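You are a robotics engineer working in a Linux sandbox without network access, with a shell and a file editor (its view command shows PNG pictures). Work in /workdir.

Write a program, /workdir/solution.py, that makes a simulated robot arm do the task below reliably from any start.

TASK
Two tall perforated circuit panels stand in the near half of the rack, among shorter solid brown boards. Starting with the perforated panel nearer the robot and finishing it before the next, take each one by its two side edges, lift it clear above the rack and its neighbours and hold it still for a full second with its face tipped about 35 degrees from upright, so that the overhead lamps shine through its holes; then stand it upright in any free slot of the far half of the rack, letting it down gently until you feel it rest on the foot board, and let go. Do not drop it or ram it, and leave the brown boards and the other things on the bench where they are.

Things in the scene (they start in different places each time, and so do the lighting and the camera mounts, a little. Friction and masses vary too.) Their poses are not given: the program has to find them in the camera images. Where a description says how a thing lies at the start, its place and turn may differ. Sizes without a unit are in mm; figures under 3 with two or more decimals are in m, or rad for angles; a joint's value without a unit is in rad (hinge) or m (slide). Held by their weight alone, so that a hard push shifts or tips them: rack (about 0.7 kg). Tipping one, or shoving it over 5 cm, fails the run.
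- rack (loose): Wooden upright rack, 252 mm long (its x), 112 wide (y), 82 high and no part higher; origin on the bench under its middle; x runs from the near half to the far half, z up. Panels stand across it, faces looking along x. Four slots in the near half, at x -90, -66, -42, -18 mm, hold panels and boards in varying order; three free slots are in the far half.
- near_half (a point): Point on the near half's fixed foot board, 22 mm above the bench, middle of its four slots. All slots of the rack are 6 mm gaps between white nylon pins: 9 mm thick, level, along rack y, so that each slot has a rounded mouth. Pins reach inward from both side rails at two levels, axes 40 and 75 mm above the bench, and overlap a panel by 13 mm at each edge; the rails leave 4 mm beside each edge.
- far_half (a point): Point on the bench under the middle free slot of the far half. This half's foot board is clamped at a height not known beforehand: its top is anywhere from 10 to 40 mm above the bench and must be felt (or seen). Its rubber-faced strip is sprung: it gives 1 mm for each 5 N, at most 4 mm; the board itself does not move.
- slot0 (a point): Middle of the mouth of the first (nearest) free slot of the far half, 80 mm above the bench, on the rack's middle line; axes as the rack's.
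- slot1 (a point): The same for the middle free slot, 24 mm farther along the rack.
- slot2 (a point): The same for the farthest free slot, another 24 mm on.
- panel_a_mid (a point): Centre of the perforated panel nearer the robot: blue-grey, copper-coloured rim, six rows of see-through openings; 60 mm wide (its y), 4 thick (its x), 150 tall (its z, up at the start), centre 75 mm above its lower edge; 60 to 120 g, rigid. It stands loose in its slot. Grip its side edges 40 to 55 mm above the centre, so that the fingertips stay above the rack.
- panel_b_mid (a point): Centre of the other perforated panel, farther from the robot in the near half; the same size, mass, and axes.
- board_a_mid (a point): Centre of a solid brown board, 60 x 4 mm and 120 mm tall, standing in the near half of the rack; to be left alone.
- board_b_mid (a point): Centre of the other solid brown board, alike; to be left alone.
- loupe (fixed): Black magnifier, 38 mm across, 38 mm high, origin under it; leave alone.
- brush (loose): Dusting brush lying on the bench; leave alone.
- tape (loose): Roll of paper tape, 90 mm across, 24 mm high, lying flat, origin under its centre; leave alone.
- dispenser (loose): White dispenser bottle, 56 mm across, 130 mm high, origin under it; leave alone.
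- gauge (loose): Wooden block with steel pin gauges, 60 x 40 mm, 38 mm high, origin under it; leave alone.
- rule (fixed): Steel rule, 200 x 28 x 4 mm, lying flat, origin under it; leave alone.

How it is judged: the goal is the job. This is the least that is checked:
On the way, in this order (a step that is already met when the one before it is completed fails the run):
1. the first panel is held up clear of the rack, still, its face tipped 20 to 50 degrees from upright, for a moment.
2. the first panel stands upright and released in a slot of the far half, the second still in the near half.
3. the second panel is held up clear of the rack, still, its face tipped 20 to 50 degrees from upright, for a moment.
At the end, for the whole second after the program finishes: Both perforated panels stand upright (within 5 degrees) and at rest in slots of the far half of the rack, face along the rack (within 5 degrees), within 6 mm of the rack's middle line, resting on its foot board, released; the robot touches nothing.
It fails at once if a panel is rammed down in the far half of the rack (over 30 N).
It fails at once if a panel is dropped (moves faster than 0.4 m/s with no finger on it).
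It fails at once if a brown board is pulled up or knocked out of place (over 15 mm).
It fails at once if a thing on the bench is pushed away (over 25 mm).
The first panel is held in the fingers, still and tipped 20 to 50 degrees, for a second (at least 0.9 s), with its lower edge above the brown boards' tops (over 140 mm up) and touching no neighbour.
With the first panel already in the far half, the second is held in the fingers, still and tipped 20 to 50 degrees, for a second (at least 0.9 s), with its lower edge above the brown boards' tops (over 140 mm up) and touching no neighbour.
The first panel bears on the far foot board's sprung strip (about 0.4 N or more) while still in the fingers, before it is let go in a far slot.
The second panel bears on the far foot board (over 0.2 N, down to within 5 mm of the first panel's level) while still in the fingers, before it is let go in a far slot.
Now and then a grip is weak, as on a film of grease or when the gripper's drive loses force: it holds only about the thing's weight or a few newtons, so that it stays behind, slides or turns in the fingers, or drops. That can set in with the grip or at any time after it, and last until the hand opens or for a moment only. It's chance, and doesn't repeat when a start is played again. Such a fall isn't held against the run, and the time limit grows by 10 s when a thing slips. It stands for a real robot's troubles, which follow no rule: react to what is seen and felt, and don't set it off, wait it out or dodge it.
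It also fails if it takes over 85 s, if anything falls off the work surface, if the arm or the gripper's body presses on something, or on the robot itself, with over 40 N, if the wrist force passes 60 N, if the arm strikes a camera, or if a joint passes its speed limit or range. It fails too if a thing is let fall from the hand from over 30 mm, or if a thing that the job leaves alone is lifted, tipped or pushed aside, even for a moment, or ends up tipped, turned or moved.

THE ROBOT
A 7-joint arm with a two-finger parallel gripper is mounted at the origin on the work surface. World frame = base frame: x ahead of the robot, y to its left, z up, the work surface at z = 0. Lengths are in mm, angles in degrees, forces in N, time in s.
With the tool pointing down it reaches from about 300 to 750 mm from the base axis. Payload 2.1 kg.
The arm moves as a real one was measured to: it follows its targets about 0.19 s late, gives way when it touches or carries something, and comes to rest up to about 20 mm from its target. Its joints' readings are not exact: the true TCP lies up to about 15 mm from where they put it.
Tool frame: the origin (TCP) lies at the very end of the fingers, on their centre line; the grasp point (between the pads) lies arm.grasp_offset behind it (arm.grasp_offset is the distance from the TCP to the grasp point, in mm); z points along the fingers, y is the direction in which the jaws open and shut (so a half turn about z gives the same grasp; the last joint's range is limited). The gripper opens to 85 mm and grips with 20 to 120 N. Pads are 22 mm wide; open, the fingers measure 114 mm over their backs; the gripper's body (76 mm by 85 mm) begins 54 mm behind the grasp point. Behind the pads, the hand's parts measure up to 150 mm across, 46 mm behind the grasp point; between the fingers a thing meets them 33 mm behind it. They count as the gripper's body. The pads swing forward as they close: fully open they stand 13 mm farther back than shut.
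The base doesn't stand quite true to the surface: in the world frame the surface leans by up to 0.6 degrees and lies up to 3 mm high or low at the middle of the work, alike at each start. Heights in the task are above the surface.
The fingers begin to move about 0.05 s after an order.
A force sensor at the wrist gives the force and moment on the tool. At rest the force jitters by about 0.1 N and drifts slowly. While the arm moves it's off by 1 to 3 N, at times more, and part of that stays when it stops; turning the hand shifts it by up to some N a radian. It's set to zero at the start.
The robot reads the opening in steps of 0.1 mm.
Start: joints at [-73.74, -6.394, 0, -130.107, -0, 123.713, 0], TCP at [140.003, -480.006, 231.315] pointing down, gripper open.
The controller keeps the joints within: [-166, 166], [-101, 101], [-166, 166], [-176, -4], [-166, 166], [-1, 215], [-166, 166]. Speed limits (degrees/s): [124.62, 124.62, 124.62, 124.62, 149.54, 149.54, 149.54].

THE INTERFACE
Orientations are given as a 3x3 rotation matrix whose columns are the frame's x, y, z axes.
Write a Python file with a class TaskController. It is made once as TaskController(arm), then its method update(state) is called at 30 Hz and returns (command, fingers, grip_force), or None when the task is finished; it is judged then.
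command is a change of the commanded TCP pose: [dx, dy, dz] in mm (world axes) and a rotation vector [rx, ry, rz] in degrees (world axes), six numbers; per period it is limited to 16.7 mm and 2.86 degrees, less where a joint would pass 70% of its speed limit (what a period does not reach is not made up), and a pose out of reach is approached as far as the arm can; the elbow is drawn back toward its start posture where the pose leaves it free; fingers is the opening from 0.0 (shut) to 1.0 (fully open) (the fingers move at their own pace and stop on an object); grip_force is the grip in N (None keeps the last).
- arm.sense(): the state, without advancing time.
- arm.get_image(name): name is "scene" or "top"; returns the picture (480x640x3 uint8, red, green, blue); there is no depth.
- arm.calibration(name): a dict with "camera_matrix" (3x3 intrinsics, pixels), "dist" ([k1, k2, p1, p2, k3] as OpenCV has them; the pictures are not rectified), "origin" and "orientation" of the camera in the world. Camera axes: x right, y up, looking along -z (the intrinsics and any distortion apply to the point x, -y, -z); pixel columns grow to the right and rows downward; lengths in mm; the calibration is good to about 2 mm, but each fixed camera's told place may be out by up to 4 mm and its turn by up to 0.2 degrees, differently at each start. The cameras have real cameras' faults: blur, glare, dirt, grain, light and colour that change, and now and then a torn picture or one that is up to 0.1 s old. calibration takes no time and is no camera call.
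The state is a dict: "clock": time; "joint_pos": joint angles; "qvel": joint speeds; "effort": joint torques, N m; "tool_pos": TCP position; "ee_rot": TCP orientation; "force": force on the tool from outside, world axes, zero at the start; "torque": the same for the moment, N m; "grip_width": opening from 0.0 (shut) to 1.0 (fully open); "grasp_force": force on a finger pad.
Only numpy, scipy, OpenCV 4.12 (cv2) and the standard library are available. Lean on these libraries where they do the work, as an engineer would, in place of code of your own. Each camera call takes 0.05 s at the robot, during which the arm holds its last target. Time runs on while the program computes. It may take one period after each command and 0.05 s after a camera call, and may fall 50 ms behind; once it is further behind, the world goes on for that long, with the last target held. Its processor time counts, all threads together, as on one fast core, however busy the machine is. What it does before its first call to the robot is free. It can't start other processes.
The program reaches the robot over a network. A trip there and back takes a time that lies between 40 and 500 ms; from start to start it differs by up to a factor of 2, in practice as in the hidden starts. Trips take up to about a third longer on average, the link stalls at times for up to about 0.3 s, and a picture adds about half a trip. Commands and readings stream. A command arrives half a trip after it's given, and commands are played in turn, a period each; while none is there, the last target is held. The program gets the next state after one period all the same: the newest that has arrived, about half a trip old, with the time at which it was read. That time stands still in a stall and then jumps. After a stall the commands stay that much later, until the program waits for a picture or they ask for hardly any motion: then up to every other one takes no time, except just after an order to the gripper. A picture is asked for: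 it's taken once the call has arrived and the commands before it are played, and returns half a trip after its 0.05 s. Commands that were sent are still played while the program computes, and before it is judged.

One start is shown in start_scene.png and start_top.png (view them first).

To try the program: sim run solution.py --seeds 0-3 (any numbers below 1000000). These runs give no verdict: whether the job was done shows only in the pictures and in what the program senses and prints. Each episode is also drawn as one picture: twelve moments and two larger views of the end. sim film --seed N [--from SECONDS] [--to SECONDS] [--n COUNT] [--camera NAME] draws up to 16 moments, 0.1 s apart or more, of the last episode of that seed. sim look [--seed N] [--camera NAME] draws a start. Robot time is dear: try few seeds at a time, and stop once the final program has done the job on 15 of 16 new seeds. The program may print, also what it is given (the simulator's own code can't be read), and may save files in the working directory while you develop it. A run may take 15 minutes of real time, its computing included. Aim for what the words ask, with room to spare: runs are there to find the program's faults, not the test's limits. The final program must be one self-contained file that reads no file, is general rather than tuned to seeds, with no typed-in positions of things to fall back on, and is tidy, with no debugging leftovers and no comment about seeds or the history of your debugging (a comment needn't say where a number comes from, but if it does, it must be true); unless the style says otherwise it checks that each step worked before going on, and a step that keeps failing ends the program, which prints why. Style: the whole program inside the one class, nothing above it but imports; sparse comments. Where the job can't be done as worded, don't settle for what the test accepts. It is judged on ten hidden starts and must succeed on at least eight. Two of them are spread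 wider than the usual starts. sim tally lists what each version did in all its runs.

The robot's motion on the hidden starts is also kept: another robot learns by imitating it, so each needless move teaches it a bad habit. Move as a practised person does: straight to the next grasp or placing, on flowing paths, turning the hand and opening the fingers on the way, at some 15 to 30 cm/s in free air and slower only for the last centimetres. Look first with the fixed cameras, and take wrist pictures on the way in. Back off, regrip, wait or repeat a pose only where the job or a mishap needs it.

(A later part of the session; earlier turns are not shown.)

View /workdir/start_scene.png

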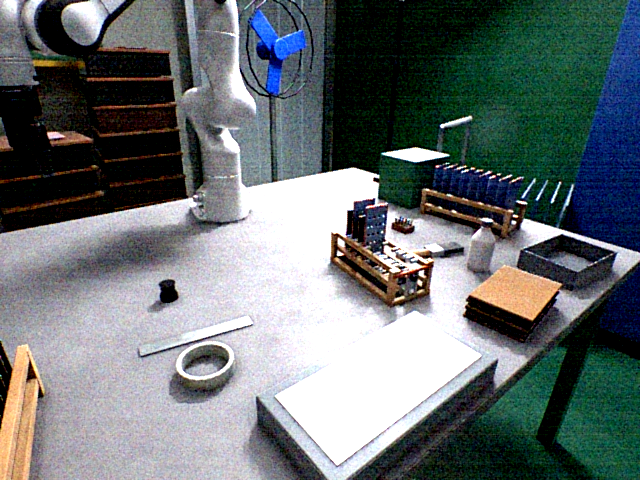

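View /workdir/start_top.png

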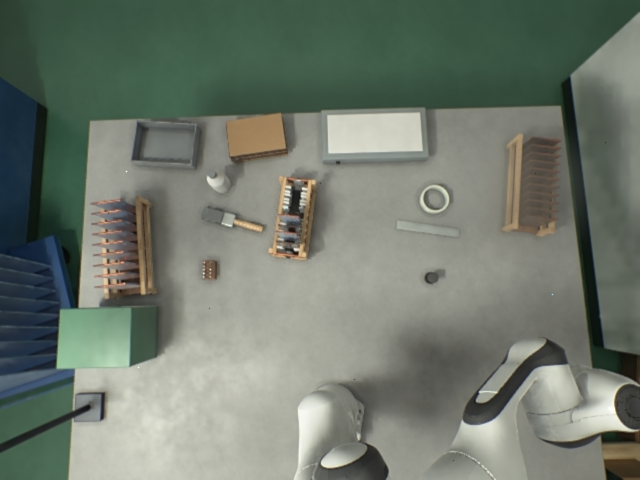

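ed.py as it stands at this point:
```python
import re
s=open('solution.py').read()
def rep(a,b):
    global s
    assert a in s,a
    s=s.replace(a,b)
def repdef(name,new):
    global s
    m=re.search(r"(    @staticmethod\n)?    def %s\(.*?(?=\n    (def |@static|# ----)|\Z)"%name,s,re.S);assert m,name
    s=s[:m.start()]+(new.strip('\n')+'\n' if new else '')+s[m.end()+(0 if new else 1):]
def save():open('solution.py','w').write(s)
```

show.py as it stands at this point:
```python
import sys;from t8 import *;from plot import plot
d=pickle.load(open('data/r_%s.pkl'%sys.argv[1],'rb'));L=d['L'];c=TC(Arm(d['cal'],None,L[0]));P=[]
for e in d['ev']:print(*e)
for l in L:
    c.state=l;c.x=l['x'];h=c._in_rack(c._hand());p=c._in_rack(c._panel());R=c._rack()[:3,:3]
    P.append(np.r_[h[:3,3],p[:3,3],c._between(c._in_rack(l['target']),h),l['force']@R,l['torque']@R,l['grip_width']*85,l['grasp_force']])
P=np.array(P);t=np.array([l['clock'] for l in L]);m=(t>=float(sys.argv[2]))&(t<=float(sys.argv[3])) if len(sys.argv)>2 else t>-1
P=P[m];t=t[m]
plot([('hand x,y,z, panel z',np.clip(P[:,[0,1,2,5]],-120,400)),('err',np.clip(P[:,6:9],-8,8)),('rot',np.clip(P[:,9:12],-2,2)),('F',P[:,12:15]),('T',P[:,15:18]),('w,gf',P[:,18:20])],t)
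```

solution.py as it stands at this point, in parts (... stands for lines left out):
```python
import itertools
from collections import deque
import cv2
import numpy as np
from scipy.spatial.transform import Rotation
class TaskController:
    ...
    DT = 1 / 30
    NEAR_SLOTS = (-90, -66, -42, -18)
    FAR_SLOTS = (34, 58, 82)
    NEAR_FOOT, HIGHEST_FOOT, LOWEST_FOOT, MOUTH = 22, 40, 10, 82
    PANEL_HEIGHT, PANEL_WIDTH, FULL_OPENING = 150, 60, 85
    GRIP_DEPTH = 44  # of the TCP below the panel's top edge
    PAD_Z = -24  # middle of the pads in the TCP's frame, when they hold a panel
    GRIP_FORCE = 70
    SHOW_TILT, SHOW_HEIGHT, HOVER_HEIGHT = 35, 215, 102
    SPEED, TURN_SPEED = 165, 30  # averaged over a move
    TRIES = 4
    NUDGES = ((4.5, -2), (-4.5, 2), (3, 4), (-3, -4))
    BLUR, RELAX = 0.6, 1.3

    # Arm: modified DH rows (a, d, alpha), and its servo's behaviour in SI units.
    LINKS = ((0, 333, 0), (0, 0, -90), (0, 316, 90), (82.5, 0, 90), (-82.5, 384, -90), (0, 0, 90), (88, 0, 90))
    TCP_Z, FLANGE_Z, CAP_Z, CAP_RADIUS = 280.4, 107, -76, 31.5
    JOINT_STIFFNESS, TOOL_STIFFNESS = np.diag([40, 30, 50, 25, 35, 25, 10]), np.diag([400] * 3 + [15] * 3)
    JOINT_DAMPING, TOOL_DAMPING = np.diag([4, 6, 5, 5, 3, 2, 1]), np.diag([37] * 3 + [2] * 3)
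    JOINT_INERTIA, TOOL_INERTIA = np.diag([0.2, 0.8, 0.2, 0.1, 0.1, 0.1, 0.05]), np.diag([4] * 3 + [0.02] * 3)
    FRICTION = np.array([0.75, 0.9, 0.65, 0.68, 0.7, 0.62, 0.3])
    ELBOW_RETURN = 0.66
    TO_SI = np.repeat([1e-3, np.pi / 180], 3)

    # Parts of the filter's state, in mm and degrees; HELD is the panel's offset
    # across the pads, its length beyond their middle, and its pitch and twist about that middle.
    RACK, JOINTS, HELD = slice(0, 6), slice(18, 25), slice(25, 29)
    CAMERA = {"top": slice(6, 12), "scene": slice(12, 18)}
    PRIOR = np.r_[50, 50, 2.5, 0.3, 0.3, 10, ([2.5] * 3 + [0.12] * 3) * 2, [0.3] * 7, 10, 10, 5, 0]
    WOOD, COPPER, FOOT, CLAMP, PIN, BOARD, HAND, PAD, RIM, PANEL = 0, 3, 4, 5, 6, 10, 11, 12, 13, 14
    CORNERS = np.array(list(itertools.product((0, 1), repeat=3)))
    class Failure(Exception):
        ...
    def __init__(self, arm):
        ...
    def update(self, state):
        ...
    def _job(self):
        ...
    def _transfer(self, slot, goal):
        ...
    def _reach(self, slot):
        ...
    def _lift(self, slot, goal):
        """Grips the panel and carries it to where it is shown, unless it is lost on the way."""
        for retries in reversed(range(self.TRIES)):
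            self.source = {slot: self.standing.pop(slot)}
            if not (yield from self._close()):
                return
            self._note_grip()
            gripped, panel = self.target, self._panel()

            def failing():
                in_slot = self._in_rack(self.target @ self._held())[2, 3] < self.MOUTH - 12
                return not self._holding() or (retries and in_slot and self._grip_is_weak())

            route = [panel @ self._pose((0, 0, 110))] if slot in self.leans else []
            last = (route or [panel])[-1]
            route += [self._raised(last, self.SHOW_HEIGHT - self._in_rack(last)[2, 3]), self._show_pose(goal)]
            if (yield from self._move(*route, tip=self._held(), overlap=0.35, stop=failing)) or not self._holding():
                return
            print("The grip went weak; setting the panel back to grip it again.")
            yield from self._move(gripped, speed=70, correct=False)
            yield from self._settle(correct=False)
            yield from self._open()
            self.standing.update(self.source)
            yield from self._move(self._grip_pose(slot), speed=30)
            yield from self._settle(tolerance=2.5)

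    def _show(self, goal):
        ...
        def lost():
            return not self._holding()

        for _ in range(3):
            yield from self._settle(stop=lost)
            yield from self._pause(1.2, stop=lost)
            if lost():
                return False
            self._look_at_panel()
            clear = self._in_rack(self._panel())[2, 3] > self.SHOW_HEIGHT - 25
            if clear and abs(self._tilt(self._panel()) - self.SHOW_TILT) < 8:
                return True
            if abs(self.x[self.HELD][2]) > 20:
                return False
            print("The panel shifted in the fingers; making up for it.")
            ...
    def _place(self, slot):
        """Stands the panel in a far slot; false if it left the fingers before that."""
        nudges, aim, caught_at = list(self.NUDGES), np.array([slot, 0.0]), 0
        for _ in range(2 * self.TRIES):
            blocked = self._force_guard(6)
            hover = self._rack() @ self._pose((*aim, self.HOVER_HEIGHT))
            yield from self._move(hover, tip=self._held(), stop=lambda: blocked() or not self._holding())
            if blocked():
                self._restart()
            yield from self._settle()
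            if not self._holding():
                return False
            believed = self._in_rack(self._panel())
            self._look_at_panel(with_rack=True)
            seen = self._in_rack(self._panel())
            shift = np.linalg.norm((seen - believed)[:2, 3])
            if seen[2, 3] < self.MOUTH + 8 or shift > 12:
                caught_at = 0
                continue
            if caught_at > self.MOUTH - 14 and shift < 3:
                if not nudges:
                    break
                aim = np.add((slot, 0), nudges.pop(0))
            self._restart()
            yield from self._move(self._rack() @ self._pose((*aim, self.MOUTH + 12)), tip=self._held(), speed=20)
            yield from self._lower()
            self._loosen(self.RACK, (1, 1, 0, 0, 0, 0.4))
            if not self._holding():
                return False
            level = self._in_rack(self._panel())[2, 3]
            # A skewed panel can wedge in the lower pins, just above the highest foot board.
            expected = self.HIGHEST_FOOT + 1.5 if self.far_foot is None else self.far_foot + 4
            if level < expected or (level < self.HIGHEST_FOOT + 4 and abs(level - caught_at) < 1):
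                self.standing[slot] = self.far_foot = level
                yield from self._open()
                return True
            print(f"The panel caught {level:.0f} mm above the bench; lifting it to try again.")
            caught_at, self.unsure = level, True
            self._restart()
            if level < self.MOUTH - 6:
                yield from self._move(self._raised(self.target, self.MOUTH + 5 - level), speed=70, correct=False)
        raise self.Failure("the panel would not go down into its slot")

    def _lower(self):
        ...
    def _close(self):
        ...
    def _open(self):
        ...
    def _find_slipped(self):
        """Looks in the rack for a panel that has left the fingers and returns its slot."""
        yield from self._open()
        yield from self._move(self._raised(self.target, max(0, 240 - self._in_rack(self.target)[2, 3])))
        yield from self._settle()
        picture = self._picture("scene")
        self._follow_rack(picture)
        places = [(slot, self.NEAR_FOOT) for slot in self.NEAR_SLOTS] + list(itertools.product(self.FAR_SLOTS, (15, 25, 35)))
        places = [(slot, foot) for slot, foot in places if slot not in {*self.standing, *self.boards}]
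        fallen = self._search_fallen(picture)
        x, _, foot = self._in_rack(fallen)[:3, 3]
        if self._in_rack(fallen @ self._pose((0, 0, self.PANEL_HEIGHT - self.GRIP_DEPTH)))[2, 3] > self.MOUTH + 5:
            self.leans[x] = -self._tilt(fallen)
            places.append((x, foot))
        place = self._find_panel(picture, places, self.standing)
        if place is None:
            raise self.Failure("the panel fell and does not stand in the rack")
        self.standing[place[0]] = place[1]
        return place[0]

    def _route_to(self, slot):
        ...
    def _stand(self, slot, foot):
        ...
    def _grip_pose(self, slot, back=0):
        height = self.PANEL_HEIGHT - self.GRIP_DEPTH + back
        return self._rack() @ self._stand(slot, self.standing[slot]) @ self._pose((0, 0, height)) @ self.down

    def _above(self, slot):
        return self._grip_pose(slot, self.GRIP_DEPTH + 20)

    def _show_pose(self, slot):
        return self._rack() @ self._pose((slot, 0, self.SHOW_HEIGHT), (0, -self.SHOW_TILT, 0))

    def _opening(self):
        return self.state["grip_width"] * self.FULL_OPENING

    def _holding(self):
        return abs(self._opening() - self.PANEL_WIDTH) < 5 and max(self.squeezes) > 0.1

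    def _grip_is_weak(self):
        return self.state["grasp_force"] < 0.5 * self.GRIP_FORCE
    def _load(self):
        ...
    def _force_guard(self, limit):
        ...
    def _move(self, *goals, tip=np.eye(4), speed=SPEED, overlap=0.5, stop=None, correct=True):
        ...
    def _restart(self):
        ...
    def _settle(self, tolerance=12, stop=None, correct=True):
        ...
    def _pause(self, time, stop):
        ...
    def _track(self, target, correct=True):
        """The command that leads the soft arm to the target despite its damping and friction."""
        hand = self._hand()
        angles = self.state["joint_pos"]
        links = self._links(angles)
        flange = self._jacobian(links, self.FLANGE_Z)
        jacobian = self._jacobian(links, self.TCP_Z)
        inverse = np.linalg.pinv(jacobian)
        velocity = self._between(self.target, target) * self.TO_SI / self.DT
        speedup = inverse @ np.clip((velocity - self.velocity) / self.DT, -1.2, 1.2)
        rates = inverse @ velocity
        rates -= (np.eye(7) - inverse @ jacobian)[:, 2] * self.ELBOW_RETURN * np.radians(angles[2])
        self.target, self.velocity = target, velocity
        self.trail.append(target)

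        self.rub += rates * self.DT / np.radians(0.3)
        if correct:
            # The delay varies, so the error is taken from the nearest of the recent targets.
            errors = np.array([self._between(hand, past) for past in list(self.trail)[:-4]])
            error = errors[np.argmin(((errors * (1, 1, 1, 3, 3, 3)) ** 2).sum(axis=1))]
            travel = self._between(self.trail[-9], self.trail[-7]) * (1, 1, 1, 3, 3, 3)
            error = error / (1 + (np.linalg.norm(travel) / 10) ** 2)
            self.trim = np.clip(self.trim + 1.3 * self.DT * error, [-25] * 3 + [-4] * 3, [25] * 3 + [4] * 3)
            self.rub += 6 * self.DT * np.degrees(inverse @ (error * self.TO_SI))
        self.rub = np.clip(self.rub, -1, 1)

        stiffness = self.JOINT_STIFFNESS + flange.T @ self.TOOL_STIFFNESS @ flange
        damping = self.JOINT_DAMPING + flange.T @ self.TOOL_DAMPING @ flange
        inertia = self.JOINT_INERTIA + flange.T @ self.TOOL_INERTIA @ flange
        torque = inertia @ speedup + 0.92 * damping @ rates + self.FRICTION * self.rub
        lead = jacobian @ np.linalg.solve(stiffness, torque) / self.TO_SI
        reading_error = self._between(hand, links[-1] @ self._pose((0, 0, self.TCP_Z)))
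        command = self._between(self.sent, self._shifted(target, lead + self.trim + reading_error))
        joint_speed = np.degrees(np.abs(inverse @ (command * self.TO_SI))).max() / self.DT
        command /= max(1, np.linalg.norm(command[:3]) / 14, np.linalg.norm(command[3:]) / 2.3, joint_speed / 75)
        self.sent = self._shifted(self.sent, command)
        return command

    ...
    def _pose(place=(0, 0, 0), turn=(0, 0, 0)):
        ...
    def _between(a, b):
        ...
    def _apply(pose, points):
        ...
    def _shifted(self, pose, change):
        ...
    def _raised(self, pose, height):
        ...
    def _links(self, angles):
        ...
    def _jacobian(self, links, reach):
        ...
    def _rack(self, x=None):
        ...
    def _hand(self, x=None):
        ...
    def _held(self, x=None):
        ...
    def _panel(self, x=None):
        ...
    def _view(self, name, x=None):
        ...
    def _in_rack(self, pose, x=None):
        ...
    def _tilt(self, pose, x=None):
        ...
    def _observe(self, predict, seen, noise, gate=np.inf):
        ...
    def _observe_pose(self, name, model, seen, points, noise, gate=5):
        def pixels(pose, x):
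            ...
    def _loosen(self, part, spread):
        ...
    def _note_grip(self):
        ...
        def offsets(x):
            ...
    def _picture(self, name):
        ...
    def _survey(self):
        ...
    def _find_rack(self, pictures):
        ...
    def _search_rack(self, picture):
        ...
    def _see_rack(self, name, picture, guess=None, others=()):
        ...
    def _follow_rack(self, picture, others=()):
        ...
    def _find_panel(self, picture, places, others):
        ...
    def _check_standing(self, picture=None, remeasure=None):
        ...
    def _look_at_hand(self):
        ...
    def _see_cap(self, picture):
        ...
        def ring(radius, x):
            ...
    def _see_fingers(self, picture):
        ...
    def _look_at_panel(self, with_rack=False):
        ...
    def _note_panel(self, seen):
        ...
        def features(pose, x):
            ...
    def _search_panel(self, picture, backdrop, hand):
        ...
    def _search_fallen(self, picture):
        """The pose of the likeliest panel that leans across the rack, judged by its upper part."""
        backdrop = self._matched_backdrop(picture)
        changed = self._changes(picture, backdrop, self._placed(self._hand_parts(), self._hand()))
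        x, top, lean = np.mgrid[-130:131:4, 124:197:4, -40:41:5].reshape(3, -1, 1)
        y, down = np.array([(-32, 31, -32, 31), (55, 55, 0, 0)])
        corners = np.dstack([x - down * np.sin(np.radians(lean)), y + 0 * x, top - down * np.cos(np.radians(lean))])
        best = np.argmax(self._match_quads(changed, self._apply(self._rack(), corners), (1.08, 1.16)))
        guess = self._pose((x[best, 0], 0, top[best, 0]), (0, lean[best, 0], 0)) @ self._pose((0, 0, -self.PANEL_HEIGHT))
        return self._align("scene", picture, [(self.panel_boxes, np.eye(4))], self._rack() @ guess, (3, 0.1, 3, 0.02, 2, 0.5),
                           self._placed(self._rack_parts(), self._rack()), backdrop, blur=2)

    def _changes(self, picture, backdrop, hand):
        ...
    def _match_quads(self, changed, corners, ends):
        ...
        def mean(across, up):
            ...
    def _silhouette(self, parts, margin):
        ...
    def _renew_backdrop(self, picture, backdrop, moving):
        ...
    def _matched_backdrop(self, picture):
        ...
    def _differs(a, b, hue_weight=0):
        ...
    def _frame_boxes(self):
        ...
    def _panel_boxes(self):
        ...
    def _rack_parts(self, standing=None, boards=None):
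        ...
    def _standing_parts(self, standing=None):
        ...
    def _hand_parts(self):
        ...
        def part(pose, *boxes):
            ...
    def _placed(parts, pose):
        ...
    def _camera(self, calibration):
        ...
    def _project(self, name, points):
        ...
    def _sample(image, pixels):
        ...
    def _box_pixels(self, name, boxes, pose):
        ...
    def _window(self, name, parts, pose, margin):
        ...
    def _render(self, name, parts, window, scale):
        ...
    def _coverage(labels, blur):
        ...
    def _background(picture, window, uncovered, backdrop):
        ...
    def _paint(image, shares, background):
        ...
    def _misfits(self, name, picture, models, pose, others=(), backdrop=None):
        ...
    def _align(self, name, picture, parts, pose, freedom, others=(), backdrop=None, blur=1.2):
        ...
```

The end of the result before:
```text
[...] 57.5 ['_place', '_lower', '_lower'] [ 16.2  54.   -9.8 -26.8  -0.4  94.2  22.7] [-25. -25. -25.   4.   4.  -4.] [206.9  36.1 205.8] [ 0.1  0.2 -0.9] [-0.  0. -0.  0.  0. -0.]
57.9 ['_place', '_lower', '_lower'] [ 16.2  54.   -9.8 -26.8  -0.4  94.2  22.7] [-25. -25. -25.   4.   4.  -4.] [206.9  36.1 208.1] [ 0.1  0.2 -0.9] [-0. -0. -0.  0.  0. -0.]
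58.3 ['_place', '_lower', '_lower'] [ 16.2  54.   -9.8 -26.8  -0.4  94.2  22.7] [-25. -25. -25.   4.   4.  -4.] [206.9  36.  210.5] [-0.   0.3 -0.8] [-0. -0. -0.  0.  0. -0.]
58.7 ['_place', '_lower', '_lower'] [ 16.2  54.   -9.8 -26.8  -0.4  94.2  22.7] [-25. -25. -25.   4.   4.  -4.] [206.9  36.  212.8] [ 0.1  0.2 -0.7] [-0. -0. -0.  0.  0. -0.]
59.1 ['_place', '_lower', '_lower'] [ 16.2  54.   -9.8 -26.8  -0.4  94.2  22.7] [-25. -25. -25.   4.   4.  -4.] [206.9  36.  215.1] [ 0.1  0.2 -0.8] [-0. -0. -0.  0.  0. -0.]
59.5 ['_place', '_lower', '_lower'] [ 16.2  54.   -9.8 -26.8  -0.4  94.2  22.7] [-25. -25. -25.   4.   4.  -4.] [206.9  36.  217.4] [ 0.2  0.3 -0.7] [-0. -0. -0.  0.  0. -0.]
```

```bash
cd /workdir && ls data | head -60; python3 -c "
import pickle,numpy as np,glob
np.set_printoptions(precision=1,suppress=True,linewidth=220)
for f in glob.glob('data/r_*.pkl'):
  d=pickle.load(open(f,'rb'));q=np.array([l['joint_pos'] for l in d['L']]);i=q[:,3].argmax()
  print(f,d['L'][30]['x'][[0,1,5]],'q4max',q[i,3].round(1),d['L'][i]['names'][2:],'q4min',q[:,3].min().round(),'q6',q[:,5].min().round(),q[:,5].max().round())
"; cat t8.py | head -40
```

```text
p_30265.pkl
p_50822.pkl
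r_18099.pkl
r_21118.pkl
r_28799.pkl
r_30265.pkl
r_34237.pkl
r_39750.pkl
r_41998.pkl
r_50822.pkl
r_67365.pkl
r_69769.pkl
r_91975.pkl
r_92809.pkl
r_92893.pkl
s_18099.pkl
s_2002.pkl
s_21118.pkl
s_27895.pkl
s_30265.pkl
s_50822.pkl
s_69769.pkl
s_78006.pkl
s_90203.pkl
s_91975.pkl
s_92893.pkl
s_9622.pkl
data/r_67365.pkl [581.4 -33.3   4. ] q4max -96.5 ['_place', '_move'] q4min -149.0 q6 113.0 164.0
data/r_30265.pkl [598.9 164.    7.7] q4max -84.0 ['_place', '_move'] q4min -153.0 q6 111.0 163.0
data/r_18099.pkl [595.2  30.6 -12.1] q4max -91.6 ['_place', '_move'] q4min -148.0 q6 112.0 160.0
data/r_21118.pkl [565.2   7.8  13. ] q4max -97.6 ['_place', '_move'] q4min -150.0 q6 113.0 162.0
data/r_92809.pkl [517.4 -26.2  -4. ] q4max -112.5 ['_reach', '_move'] q4min -152.0 q6 114.0 163.0
data/r_41998.pkl [577.8  75.  -11.5] q4max -95.3 ['_place', '_move'] q4min -153.0 q6 112.0 159.0
data/r_34237.pkl [488.5  47.2   0.2] q4max -117.2 ['_place', '_move'] q4min -164.0 q6 114.0 163.0
data/r_28799.pkl [519.5 129.3 -12. ] q4max -3.7 ['_show', '_settle'] q4min -157.0 q6 47.0 155.0
data/r_92893.pkl [586.2 176.2  -7.8] q4max -86.4 ['_place', '_move'] q4min -156.0 q6 110.0 154.0
data/r_50822.pkl [ 609.4 -131.8    1.8] q4max -82.4 ['_place', '_move'] q4min -140.0 q6 111.0 160.0
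data/r_39750.pkl [480.1  58.4  -0.2] q4max -118.4 ['_place', '_move'] q4min -164.0 q6 113.0 162.0
data/r_91975.pkl [546.7  95.7 -14. ] q4max -101.9 ['_place', '_move'] q4min -156.0 q6 113.0 157.0
data/r_69769.pkl [602.  -97.3 -14.3] q4max -88.1 ['_place', '_move'] q4min -144.0 q6 111.0 163.0
from lib import *;import time;from solution import TaskController as TC
np.set_printoptions(linewidth=220,suppress=True,precision=2)
class Arm:
    def __init__(s,cal,ims,st):s.cal,s.ims,s.st=cal,ims,st
    def calibration(s,n):return s.cal[n]
    def get_image(s,n):return s.ims[n]
    def sense(s):return s.st
class T(TC):
    def _misfits(s,*a):
        m=super()._misfits(*a);s.m.append((m-m.min()).round());return m
if __name__=='__main__':
  for i in range(12):
    d=load(i)
    for k in range(2):
        c=T(Arm(d['cal'],{n:d['ims'][n][k] for n in d['ims']},d['st']));c.m=[];t=time.time();c._survey()
        print(i,sorted(c.standing),c.x[:6],c.m,round(time.time()-t,2))
  for f in('50822','30265'):
    d=pickle.load(open('data/p_%s.pkl'%f,'rb'))
    for name,ims,st in d['shots'][1:4]:
        a=Arm(d['cal'],*d['shots'][0][1:]);c=T(a);c.m=[];c._survey();a.ims,a.st=ims,st;c.state=st
        for r in(30,32,34,36,38):
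          pass
        t=time.time();c._look_at_hand();print(name,c._hand()[:3,3]-st['tool_pos'],c.x[18:25],c._in_rack(c._hand())[:3,3],time.time()-t)
```

```bash
cd /workdir && cat > t30.py <<'E'
from t8 import *
d=pickle.load(open('data/r_92809.pkl','rb'))
for i,s in enumerate(d['shots']):print(i,s['who'],s['n'],round(s['st']['clock'],1),s['standing'])
ims=[]
for i,s in enumerate(d['shots']):
  if s['who']=='_find_slipped':
    c=T(Arm(d['cal'],None,s['st']));c.m=[];c.x=s['x'];c.cov=s['cov'];c.standing=s['standing'];c.boards=s['boards']
    w=c._window('scene',c._rack_parts(),c._rack(),60);ims.append(cv2.resize(s['im'][w],(640,480)))
cv2.imwrite('z.png',np.vstack([np.hstack(ims[:2]),np.hstack((ims+ims)[2:4])])[...,::-1])
E
python3 t30.py
```

View /workdir/z.png

```text
0 _survey top 0.1 {}
1 _survey scene 0.4 {}
2 _look_at_hand top 4.7 {-66: 22, -18: 22}
3 _look_at_hand scene 4.9 {-66: 22, -18: 22}
4 _find_slipped scene 10.0 {-18: 22}
5 _look_at_hand top 12.4 {-18: 22, 58: 35}
6 _look_at_hand scene 12.6 {-18: 22, 58: 35}
7 _find_slipped scene 16.6 {-18: 22}
8 _look_at_hand top 18.1 {-18: 22, 58: 35}
9 _look_at_hand scene 18.3 {-18: 22, 58: 35}
10 _find_slipped scene 22.4 {-18: 22}
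11 _look_at_hand top 23.8 {-18: 22, 58: 35}
12 _look_at_hand scene 24.0 {-18: 22, 58: 35}
13 _find_slipped scene 28.1 {-18: 22}
```

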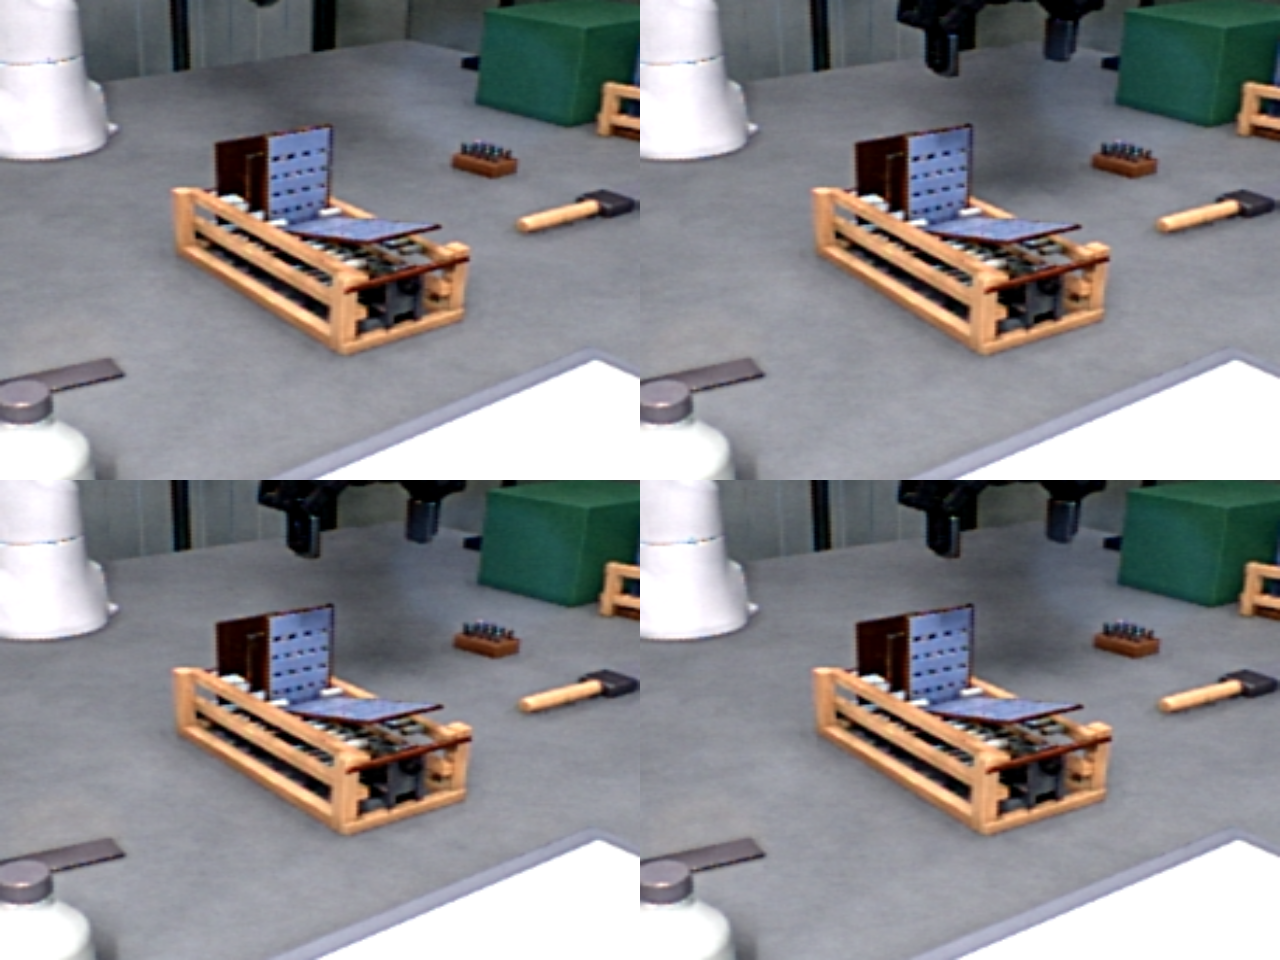

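```bash
cd /workdir && cat > t31.py <<'E'
from t8 import *
import glob,itertools
for f in sorted(glob.glob('data/r_*.pkl')):
  d=pickle.load(open(f,'rb'))
  for i,s in enumerate(d['shots']):
    if s['n']!='scene' or s['who'] not in('_find_slipped','_check_standing','_look_at_hand'):continue
    c=TC(Arm(d['cal'],None,s['st']));c.x=s['x'];c.cov=s['cov'];c.standing=s['standing'];c.boards=s['boards'];im=s['im'].astype(np.float32)
    if s['who']=='_find_slipped':
      pl=[(a,22) for a in c.NEAR_SLOTS]+list(itertools.product(c.FAR_SLOTS,(15,25,35)));pl=[p for p in pl if p[0] not in {*c.standing,*c.boards}]
      m=c._misfits('scene',im,[c._rack_parts(c.standing)]+[c._rack_parts({**c.standing,a:b}) for a,b in pl],c._rack())
      print(f,s['who'],pl[m[1:].argmin()],round(m[0]),round(m[0]-m[1:].min()))
    else:
      for a in set(c.standing)&set(c.FAR_SLOTS):
        o={k:v for k,v in c.standing.items() if k!=a}
        m=c._misfits('scene',im,[c._rack_parts(o),c._rack_parts(c.standing)],c._rack());print(f,s['who'],a,round(m[0]),round(m[0]-m[1]))
E
python3 t31.py
```

```text
data/r_18099.pkl _look_at_hand 82 4823 1017
data/r_18099.pkl _check_standing 82 4453 778
data/r_18099.pkl _check_standing 34 4316 641
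data/r_21118.pkl _look_at_hand 82 4416 484
data/r_21118.pkl _check_standing 82 4074 418
data/r_21118.pkl _check_standing 34 4191 535
data/r_28799.pkl _find_slipped (34, 35) 2805 126
data/r_30265.pkl _look_at_hand 82 4428 430
data/r_30265.pkl _check_standing 82 4384 386
data/r_30265.pkl _check_standing 34 4388 390
data/r_34237.pkl _look_at_hand 82 3564 533
data/r_34237.pkl _check_standing 82 3473 511
data/r_34237.pkl _check_standing 34 3338 375
data/r_39750.pkl _look_at_hand 82 3742 495
data/r_39750.pkl _check_standing 82 3503 411
data/r_39750.pkl _check_standing 34 3649 557
data/r_41998.pkl _look_at_hand 82 3593 606
data/r_41998.pkl _check_standing 82 3690 649
data/r_41998.pkl _check_standing 34 3420 379
data/r_50822.pkl _look_at_hand 82 5928 655
data/r_67365.pkl _look_at_hand 82 4204 208
data/r_67365.pkl _find_slipped (-18, 22) 5069 899
data/r_67365.pkl _look_at_hand 82 4316 290
data/r_67365.pkl _check_standing 82 4477 354
data/r_67365.pkl _check_standing 34 4314 192
data/r_69769.pkl _look_at_hand 82 4460 919
data/r_91975.pkl _look_at_hand 82 4398 907
data/r_92809.pkl _find_slipped (58, 35) 2862 201
data/r_92809.pkl _look_at_hand 58 2958 155
data/r_92809.pkl _find_slipped (58, 35) 2994 245
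data/r_92809.pkl _look_at_hand 58 2925 160
data/r_92809.pkl _find_slipped (58, 35) 2971 245
data/r_92809.pkl _look_at_hand 58 2923 159
data/r_92809.pkl _find_slipped (58, 35) 2970 248
data/r_92893.pkl _look_at_hand 82 4248 381
```

```bash
cd /workdir && cp solution.py v3.py && cat > e8.py <<'E'
from ed import *
rep('''        places = [(slot, self.NEAR_FOOT) for slot in self.NEAR_SLOTS] + list(itertools.product(self.FAR_SLOTS, (15, 25, 35)))
        places = [(slot, foot) for slot, foot in places if slot not in {*self.standing, *self.boards}]
        fallen = self._search_fallen(picture)
        x, _, foot = self._in_rack(fallen)[:3, 3]
        if self._in_rack(fallen @ self._pose((0, 0, self.PANEL_HEIGHT - self.GRIP_DEPTH)))[2, 3] > self.MOUTH + 5:
            self.leans[x] = -self._tilt(fallen)
            places.append((x, foot))
        place = self._find_panel(picture, places, self.standing)
''','''        places = [(slot, self.NEAR_FOOT) for slot in self.NEAR_SLOTS] + list(self.source.items())
        fallen = self._search_fallen(picture)
        if fallen is not None:
            places += itertools.product(self.FAR_SLOTS, (15, 25, 35))
            x, _, foot = self._in_rack(fallen)[:3, 3]
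            if self._in_rack(fallen @ self._pose((0, 0, self.PANEL_HEIGHT - self.GRIP_DEPTH)))[2, 3] > self.MOUTH + 5:
                self.leans[x] = -self._tilt(fallen)
                places.append((x, foot))
        places = [(slot, foot) for slot, foot in places if slot not in {*self.standing, *self.boards}]
        place = self._find_panel(picture, places, self.standing)
''')
rep('''"""The pose of the likeliest panel that leans across the rack, judged by its upper part."""''','''"""The pose of a panel that newly stands or leans in the rack, if any, judged by its upper part."""''')
rep('''        best = np.argmax(self._match_quads(changed, self._apply(self._rack(), corners), (1.08, 1.16)))
''','''        score = self._match_quads(changed, self._apply(self._rack(), corners), (1.08, 1.16))
        best = np.argmax(score)
        if score[best] < 0.3:
            return None
''')
rep('''            last = (route or [panel])[-1]
            route += [self._raised(last, self.SHOW_HEIGHT - self._in_rack(last)[2, 3]), self._show_pose(goal)]
''','''            x, y, _ = self._in_rack((route or [panel])[-1])[:3, 3]
            route += [self._rack() @ self._pose((x, y, self.SHOW_HEIGHT)), self._show_pose(goal)]
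''')
repdef('_show_pose','''
    def _show_pose(self, slot):
        """Over the slot, or beyond it where the elbow would otherwise fold too far."""
        room = max(0, self.SHOW_RADIUS - np.linalg.norm(self._apply(self._rack(), (slot, 0, 0))))
        return self._rack() @ self._pose((slot + room, 0, self.SHOW_HEIGHT), (0, -self.SHOW_TILT, 0))
''')
rep("SHOW_TILT, SHOW_HEIGHT, HOVER_HEIGHT = 35, 215, 102","SHOW_TILT, SHOW_HEIGHT, SHOW_RADIUS, HOVER_HEIGHT = 35, 215, 520, 102")
rep('''        links = self._links(angles)
        flange =''','''        if angles[3] > self.STRETCHED_ELBOW:
            raise self.Failure("the goal is out of the arm's reach")
        links = self._links(angles)
        flange =''')
rep("ELBOW_RETURN = 0.66","ELBOW_RETURN, STRETCHED_ELBOW = 0.66, -15")
save()
E
python3 e8.py; cat > t32.py <<'E'
from t8 import *
class U(TC):
    def _match_quads(s,*a):
        m=super()._match_quads(*a);print(' score',m.max().round(2));return m
for f in('28799','92809','67365'):
  d=pickle.load(open('data/r_%s.pkl'%f,'rb'))
  for i,s in enumerate(d['shots']):
    if s['who']=='_find_slipped' or (s['who']=='_check_standing'):
      c=U(Arm(d['cal'],None,s['st']));c.x=s['x'];c.cov=s['cov'];c.standing=s['standing'];c.boards=s['boards'];c.backdrop=d['shots'][1]['im'].astype(np.float32)
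      if s['who']=='_check_standing':c.standing={82:s['standing'][82]}
      else:c.source={k:22 for k in c.NEAR_SLOTS if k not in c.boards and k not in c.standing}
      p=c._search_fallen(s['im'].astype(np.float32));print(f,s['who'],None if p is None else (c._in_rack(p)[:3,3],c._tilt(p)))
# elbow over a wide range of racks
from scipy.optimize import least_squares
c=TC(Arm(d['cal'],None,d['L'][0]));c.x[c.HELD]=0,130,0,0
for x,y,yaw in[(480,50,0),(430,0,0),(400,0,20),(430,200,-25),(430,-200,25),(660,200,25),(680,-200,-25)]:
  c.x[:6]=x,y,0,0,0,yaw;out=[]
  for P in(c._show_pose(34),c._show_pose(82),c._rack()@c._pose((-90,0,215)),c._rack()@c._pose((82,0,102)),c._rack()@c._pose((-90,0,22))):
    H=P@np.linalg.inv(c._held())
    r=least_squares(lambda q:np.r_[c._between(c._links(q)[-1]@c._pose((0,0,c.TCP_Z)),H),.3*q[2]],[0,0,0,-130,0,130,0]);out.append(r.x[[1,3,5]].round())
  print(x,y,yaw,*out)
E
python3 t32.py
```

```text
 score 0.5
28799 _find_slipped (array([-9.26, -0.01, 19.71]), np.float64(-29.425590270557873))
 score 0.36
92809 _find_slipped (array([ 54.44,  -0.03, -22.39]), np.float64(-13.941900862452062))
 score 0.34
92809 _find_slipped (array([-8.95, -0.  ,  7.32]), np.float64(-40.025747280337576))
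 score 0.34
92809 _find_slipped (array([ 5.36, -0.  ,  1.26]), np.float64(-32.88277167915247))
 score 0.34
92809 _find_slipped (array([19.62,  0.01, -2.11]), np.float64(-31.4550851267033))
 score 0.35
67365 _find_slipped (array([81.86,  0.01, 19.2 ]), np.float64(0.9928525452704111))
 score 0.51
67365 _check_standing (array([-98.02,  -0.04,  35.82]), np.float64(-7.019563053828019))
480 50 0 [ -39. -163.  159.] [ -30. -157.  162.] [ -30. -139.  109.] [   6. -119.  125.] [ -14. -156.  142.]
430 0 0 [ -40. -164.  159.] [ -40. -164.  159.] [ -40. -146.  106.] [  -3. -130.  127.] [ -24. -165.  141.]
400 0 20 [ -39. -161.  154.] [ -38. -161.  154.] [ -45. -149.  104.] [  -8. -136.  128.] [ -29. -169.  140.]
430 200 -25 [ -26. -147.  130.] [ -24. -145.  132.] [ -24. -134.  110.] [   0. -126.  126.] [  -9. -151.  142.]
430 -200 25 [ -26. -147.  130.] [ -24. -145.  132.] [ -24. -134.  110.] [   0. -126.  126.] [  -9. -151.  142.]
660 200 25 [  -1. -128.  161.] [   7. -118.  159.] [   7. -100.  107.] [ 48. -53. 101.] [  18. -115.  133.]
680 -200 -25 [   2. -124.  160.] [  10. -114.  158.] [ 11. -95. 106.] [ 61. -31.  91.] [  21. -111.  131.]
```

```bash
cd /workdir && cat > e9.py <<'E'
from ed import *
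rep("score[best] < 0.3:","score[best] < 0.42:")
rep('''        yield from self._open()
        yield from self._move(self._raised(self.target, max(0, 240''','''        was_low = self._in_rack(self._panel())[2, 3] < self.HOVER_HEIGHT + 15
        yield from self._open()
        yield from self._move(self._raised(self.target, max(0, 240''')
rep('''        if fallen is not None:
            places += itertools.product(self.FAR_SLOTS, (15, 25, 35))
''','''        if was_low or fallen is not None:
            places += itertools.product(self.FAR_SLOTS, (15, 25, 35))
        if fallen is not None:
''')
rep(" for slot in self.NEAR_SLOTS] + list(self.source.items())"," for slot in self.NEAR_SLOTS] + list(self.source.items())")
save()
E
python3 e9.py; . ./fl.sh; fl 21 "{1:'long'}" 59.95 0.4
```

```text
seed 21: ran (37.53 s, 2.54 s of it while the program computed)
  peaks (forces smoothed over 0.04 s; joint_speed as a share of its limit): {'wrist_N': 4.47, 'joint_speed': 0.67}
  printed:
    TAG 28799
      padforce t=7.47 74 ['_lift', '_close']
      FAULT long 8.9
        pad 74.8 58.2
        pad 74.8 58.2
      padforce t=9.09 15 ['_lift', '_move']
        pad 6.1 59.7
        pad 5.7 59.7
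        pad 0.0 60.0
        pad 0.0 60.0
    The panel is not in the fingers; looking for it.
    The panel is not in the fingers; looking for it.
    The panel is not in the fingers; looking for it.
    The panel is not in the fingers; looking for it.
    Stopped: a panel could not be moved in 4 tries
      rack [520.2 129.3  -1.3  -0.   -0.1 -12.4] joints*10 [ 1.4 -1.3  1.1 -0.9 -0.2 -1.   0. ]
seed 21 drawn, picture: /workdir/pics/film_35_21.png
1 run
```

```bash
cd /workdir && sed -i "s/92809/28799/" t30.py && python3 t30.py; python3 t32.py | head -10
```

View /workdir/z.png

```text
0 _survey top 0.2 {}
1 _survey scene 0.4 {}
2 _look_at_hand top 5.7 {-66: 22, -42: 22}
3 _look_at_hand scene 5.9 {-66: 22, -42: 22}
4 _find_slipped scene 11.0 {-42: 22}
5 _look_at_hand top 14.7 {-42: 22, np.float64(27.268501709040322): np.float64(46.05620724579882)}
6 _look_at_hand scene 14.9 {-42: 22, np.float64(27.268501709040322): np.float64(46.05620724579882)}
7 _look_at_hand top 15.3 {-42: 22, np.float64(27.268501709040322): np.float64(46.05620724579882)}
8 _look_at_hand top 15.5 {-42: 22, np.float64(27.268501709040322): np.float64(46.05620724579882)}
9 _look_at_hand top 15.7 {-42: 22, np.float64(27.268501709040322): np.float64(46.05620724579882)}
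10 _find_slipped scene 20.0 {-42: 22}
11 _look_at_hand top 21.7 {-42: 22, np.float64(27.268501709040322): np.float64(46.05620724579882)}
12 _look_at_hand scene 21.9 {-42: 22, np.float64(27.268501709040322): np.float64(46.05620724579882)}
13 _look_at_hand top 22.2 {-42: 22, np.float64(27.268501709040322): np.float64(46.05620724579882)}
14 _look_at_hand top 22.4 {-42: 22, np.float64(27.268501709040322): np.float64(46.05620724579882)}
15 _look_at_hand top 22.6 {-42: 22, np.float64(27.268501709040322): np.float64(46.05620724579882)}
16 _find_slipped scene 27.9 {-42: 22}
17 _look_at_hand top 29.6 {-42: 22, np.float64(27.268501709040322): np.float64(46.05620724579882)}
18 _look_at_hand scene 29.8 {-42: 22, np.float64(27.268501709040322): np.float64(46.05620724579882)}
19 _look_at_hand top 30.2 {-42: 22, np.float64(27.268501709040322): np.float64(46.05620724579882)}
20 _look_at_hand top 30.4 {-42: 22, np.float64(27.268501709040322): np.float64(46.05620724579882)}
21 _look_at_hand top 30.6 {-42: 22, np.float64(27.268501709040322): np.float64(46.05620724579882)}
22 _find_slipped scene 35.8 {-42: 22}
 score 0.46
28799 _find_slipped (array([26.8 , -0.04, 45.6 ]), np.float64(-30.882499119890266))
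 score 0.47
28799 _find_slipped (array([27.66, -0.01, 43.77]), np.float64(-30.004240616415952))
 score 0.48
28799 _find_slipped (array([18.7 , -0.03, 57.53]), np.float64(-37.89964123436892))
 score 0.49
28799 _find_slipped (array([18.77, -0.04, 57.58]), np.float64(-37.796109487350805))
 score 0.36
92809 _find_slipped None
```

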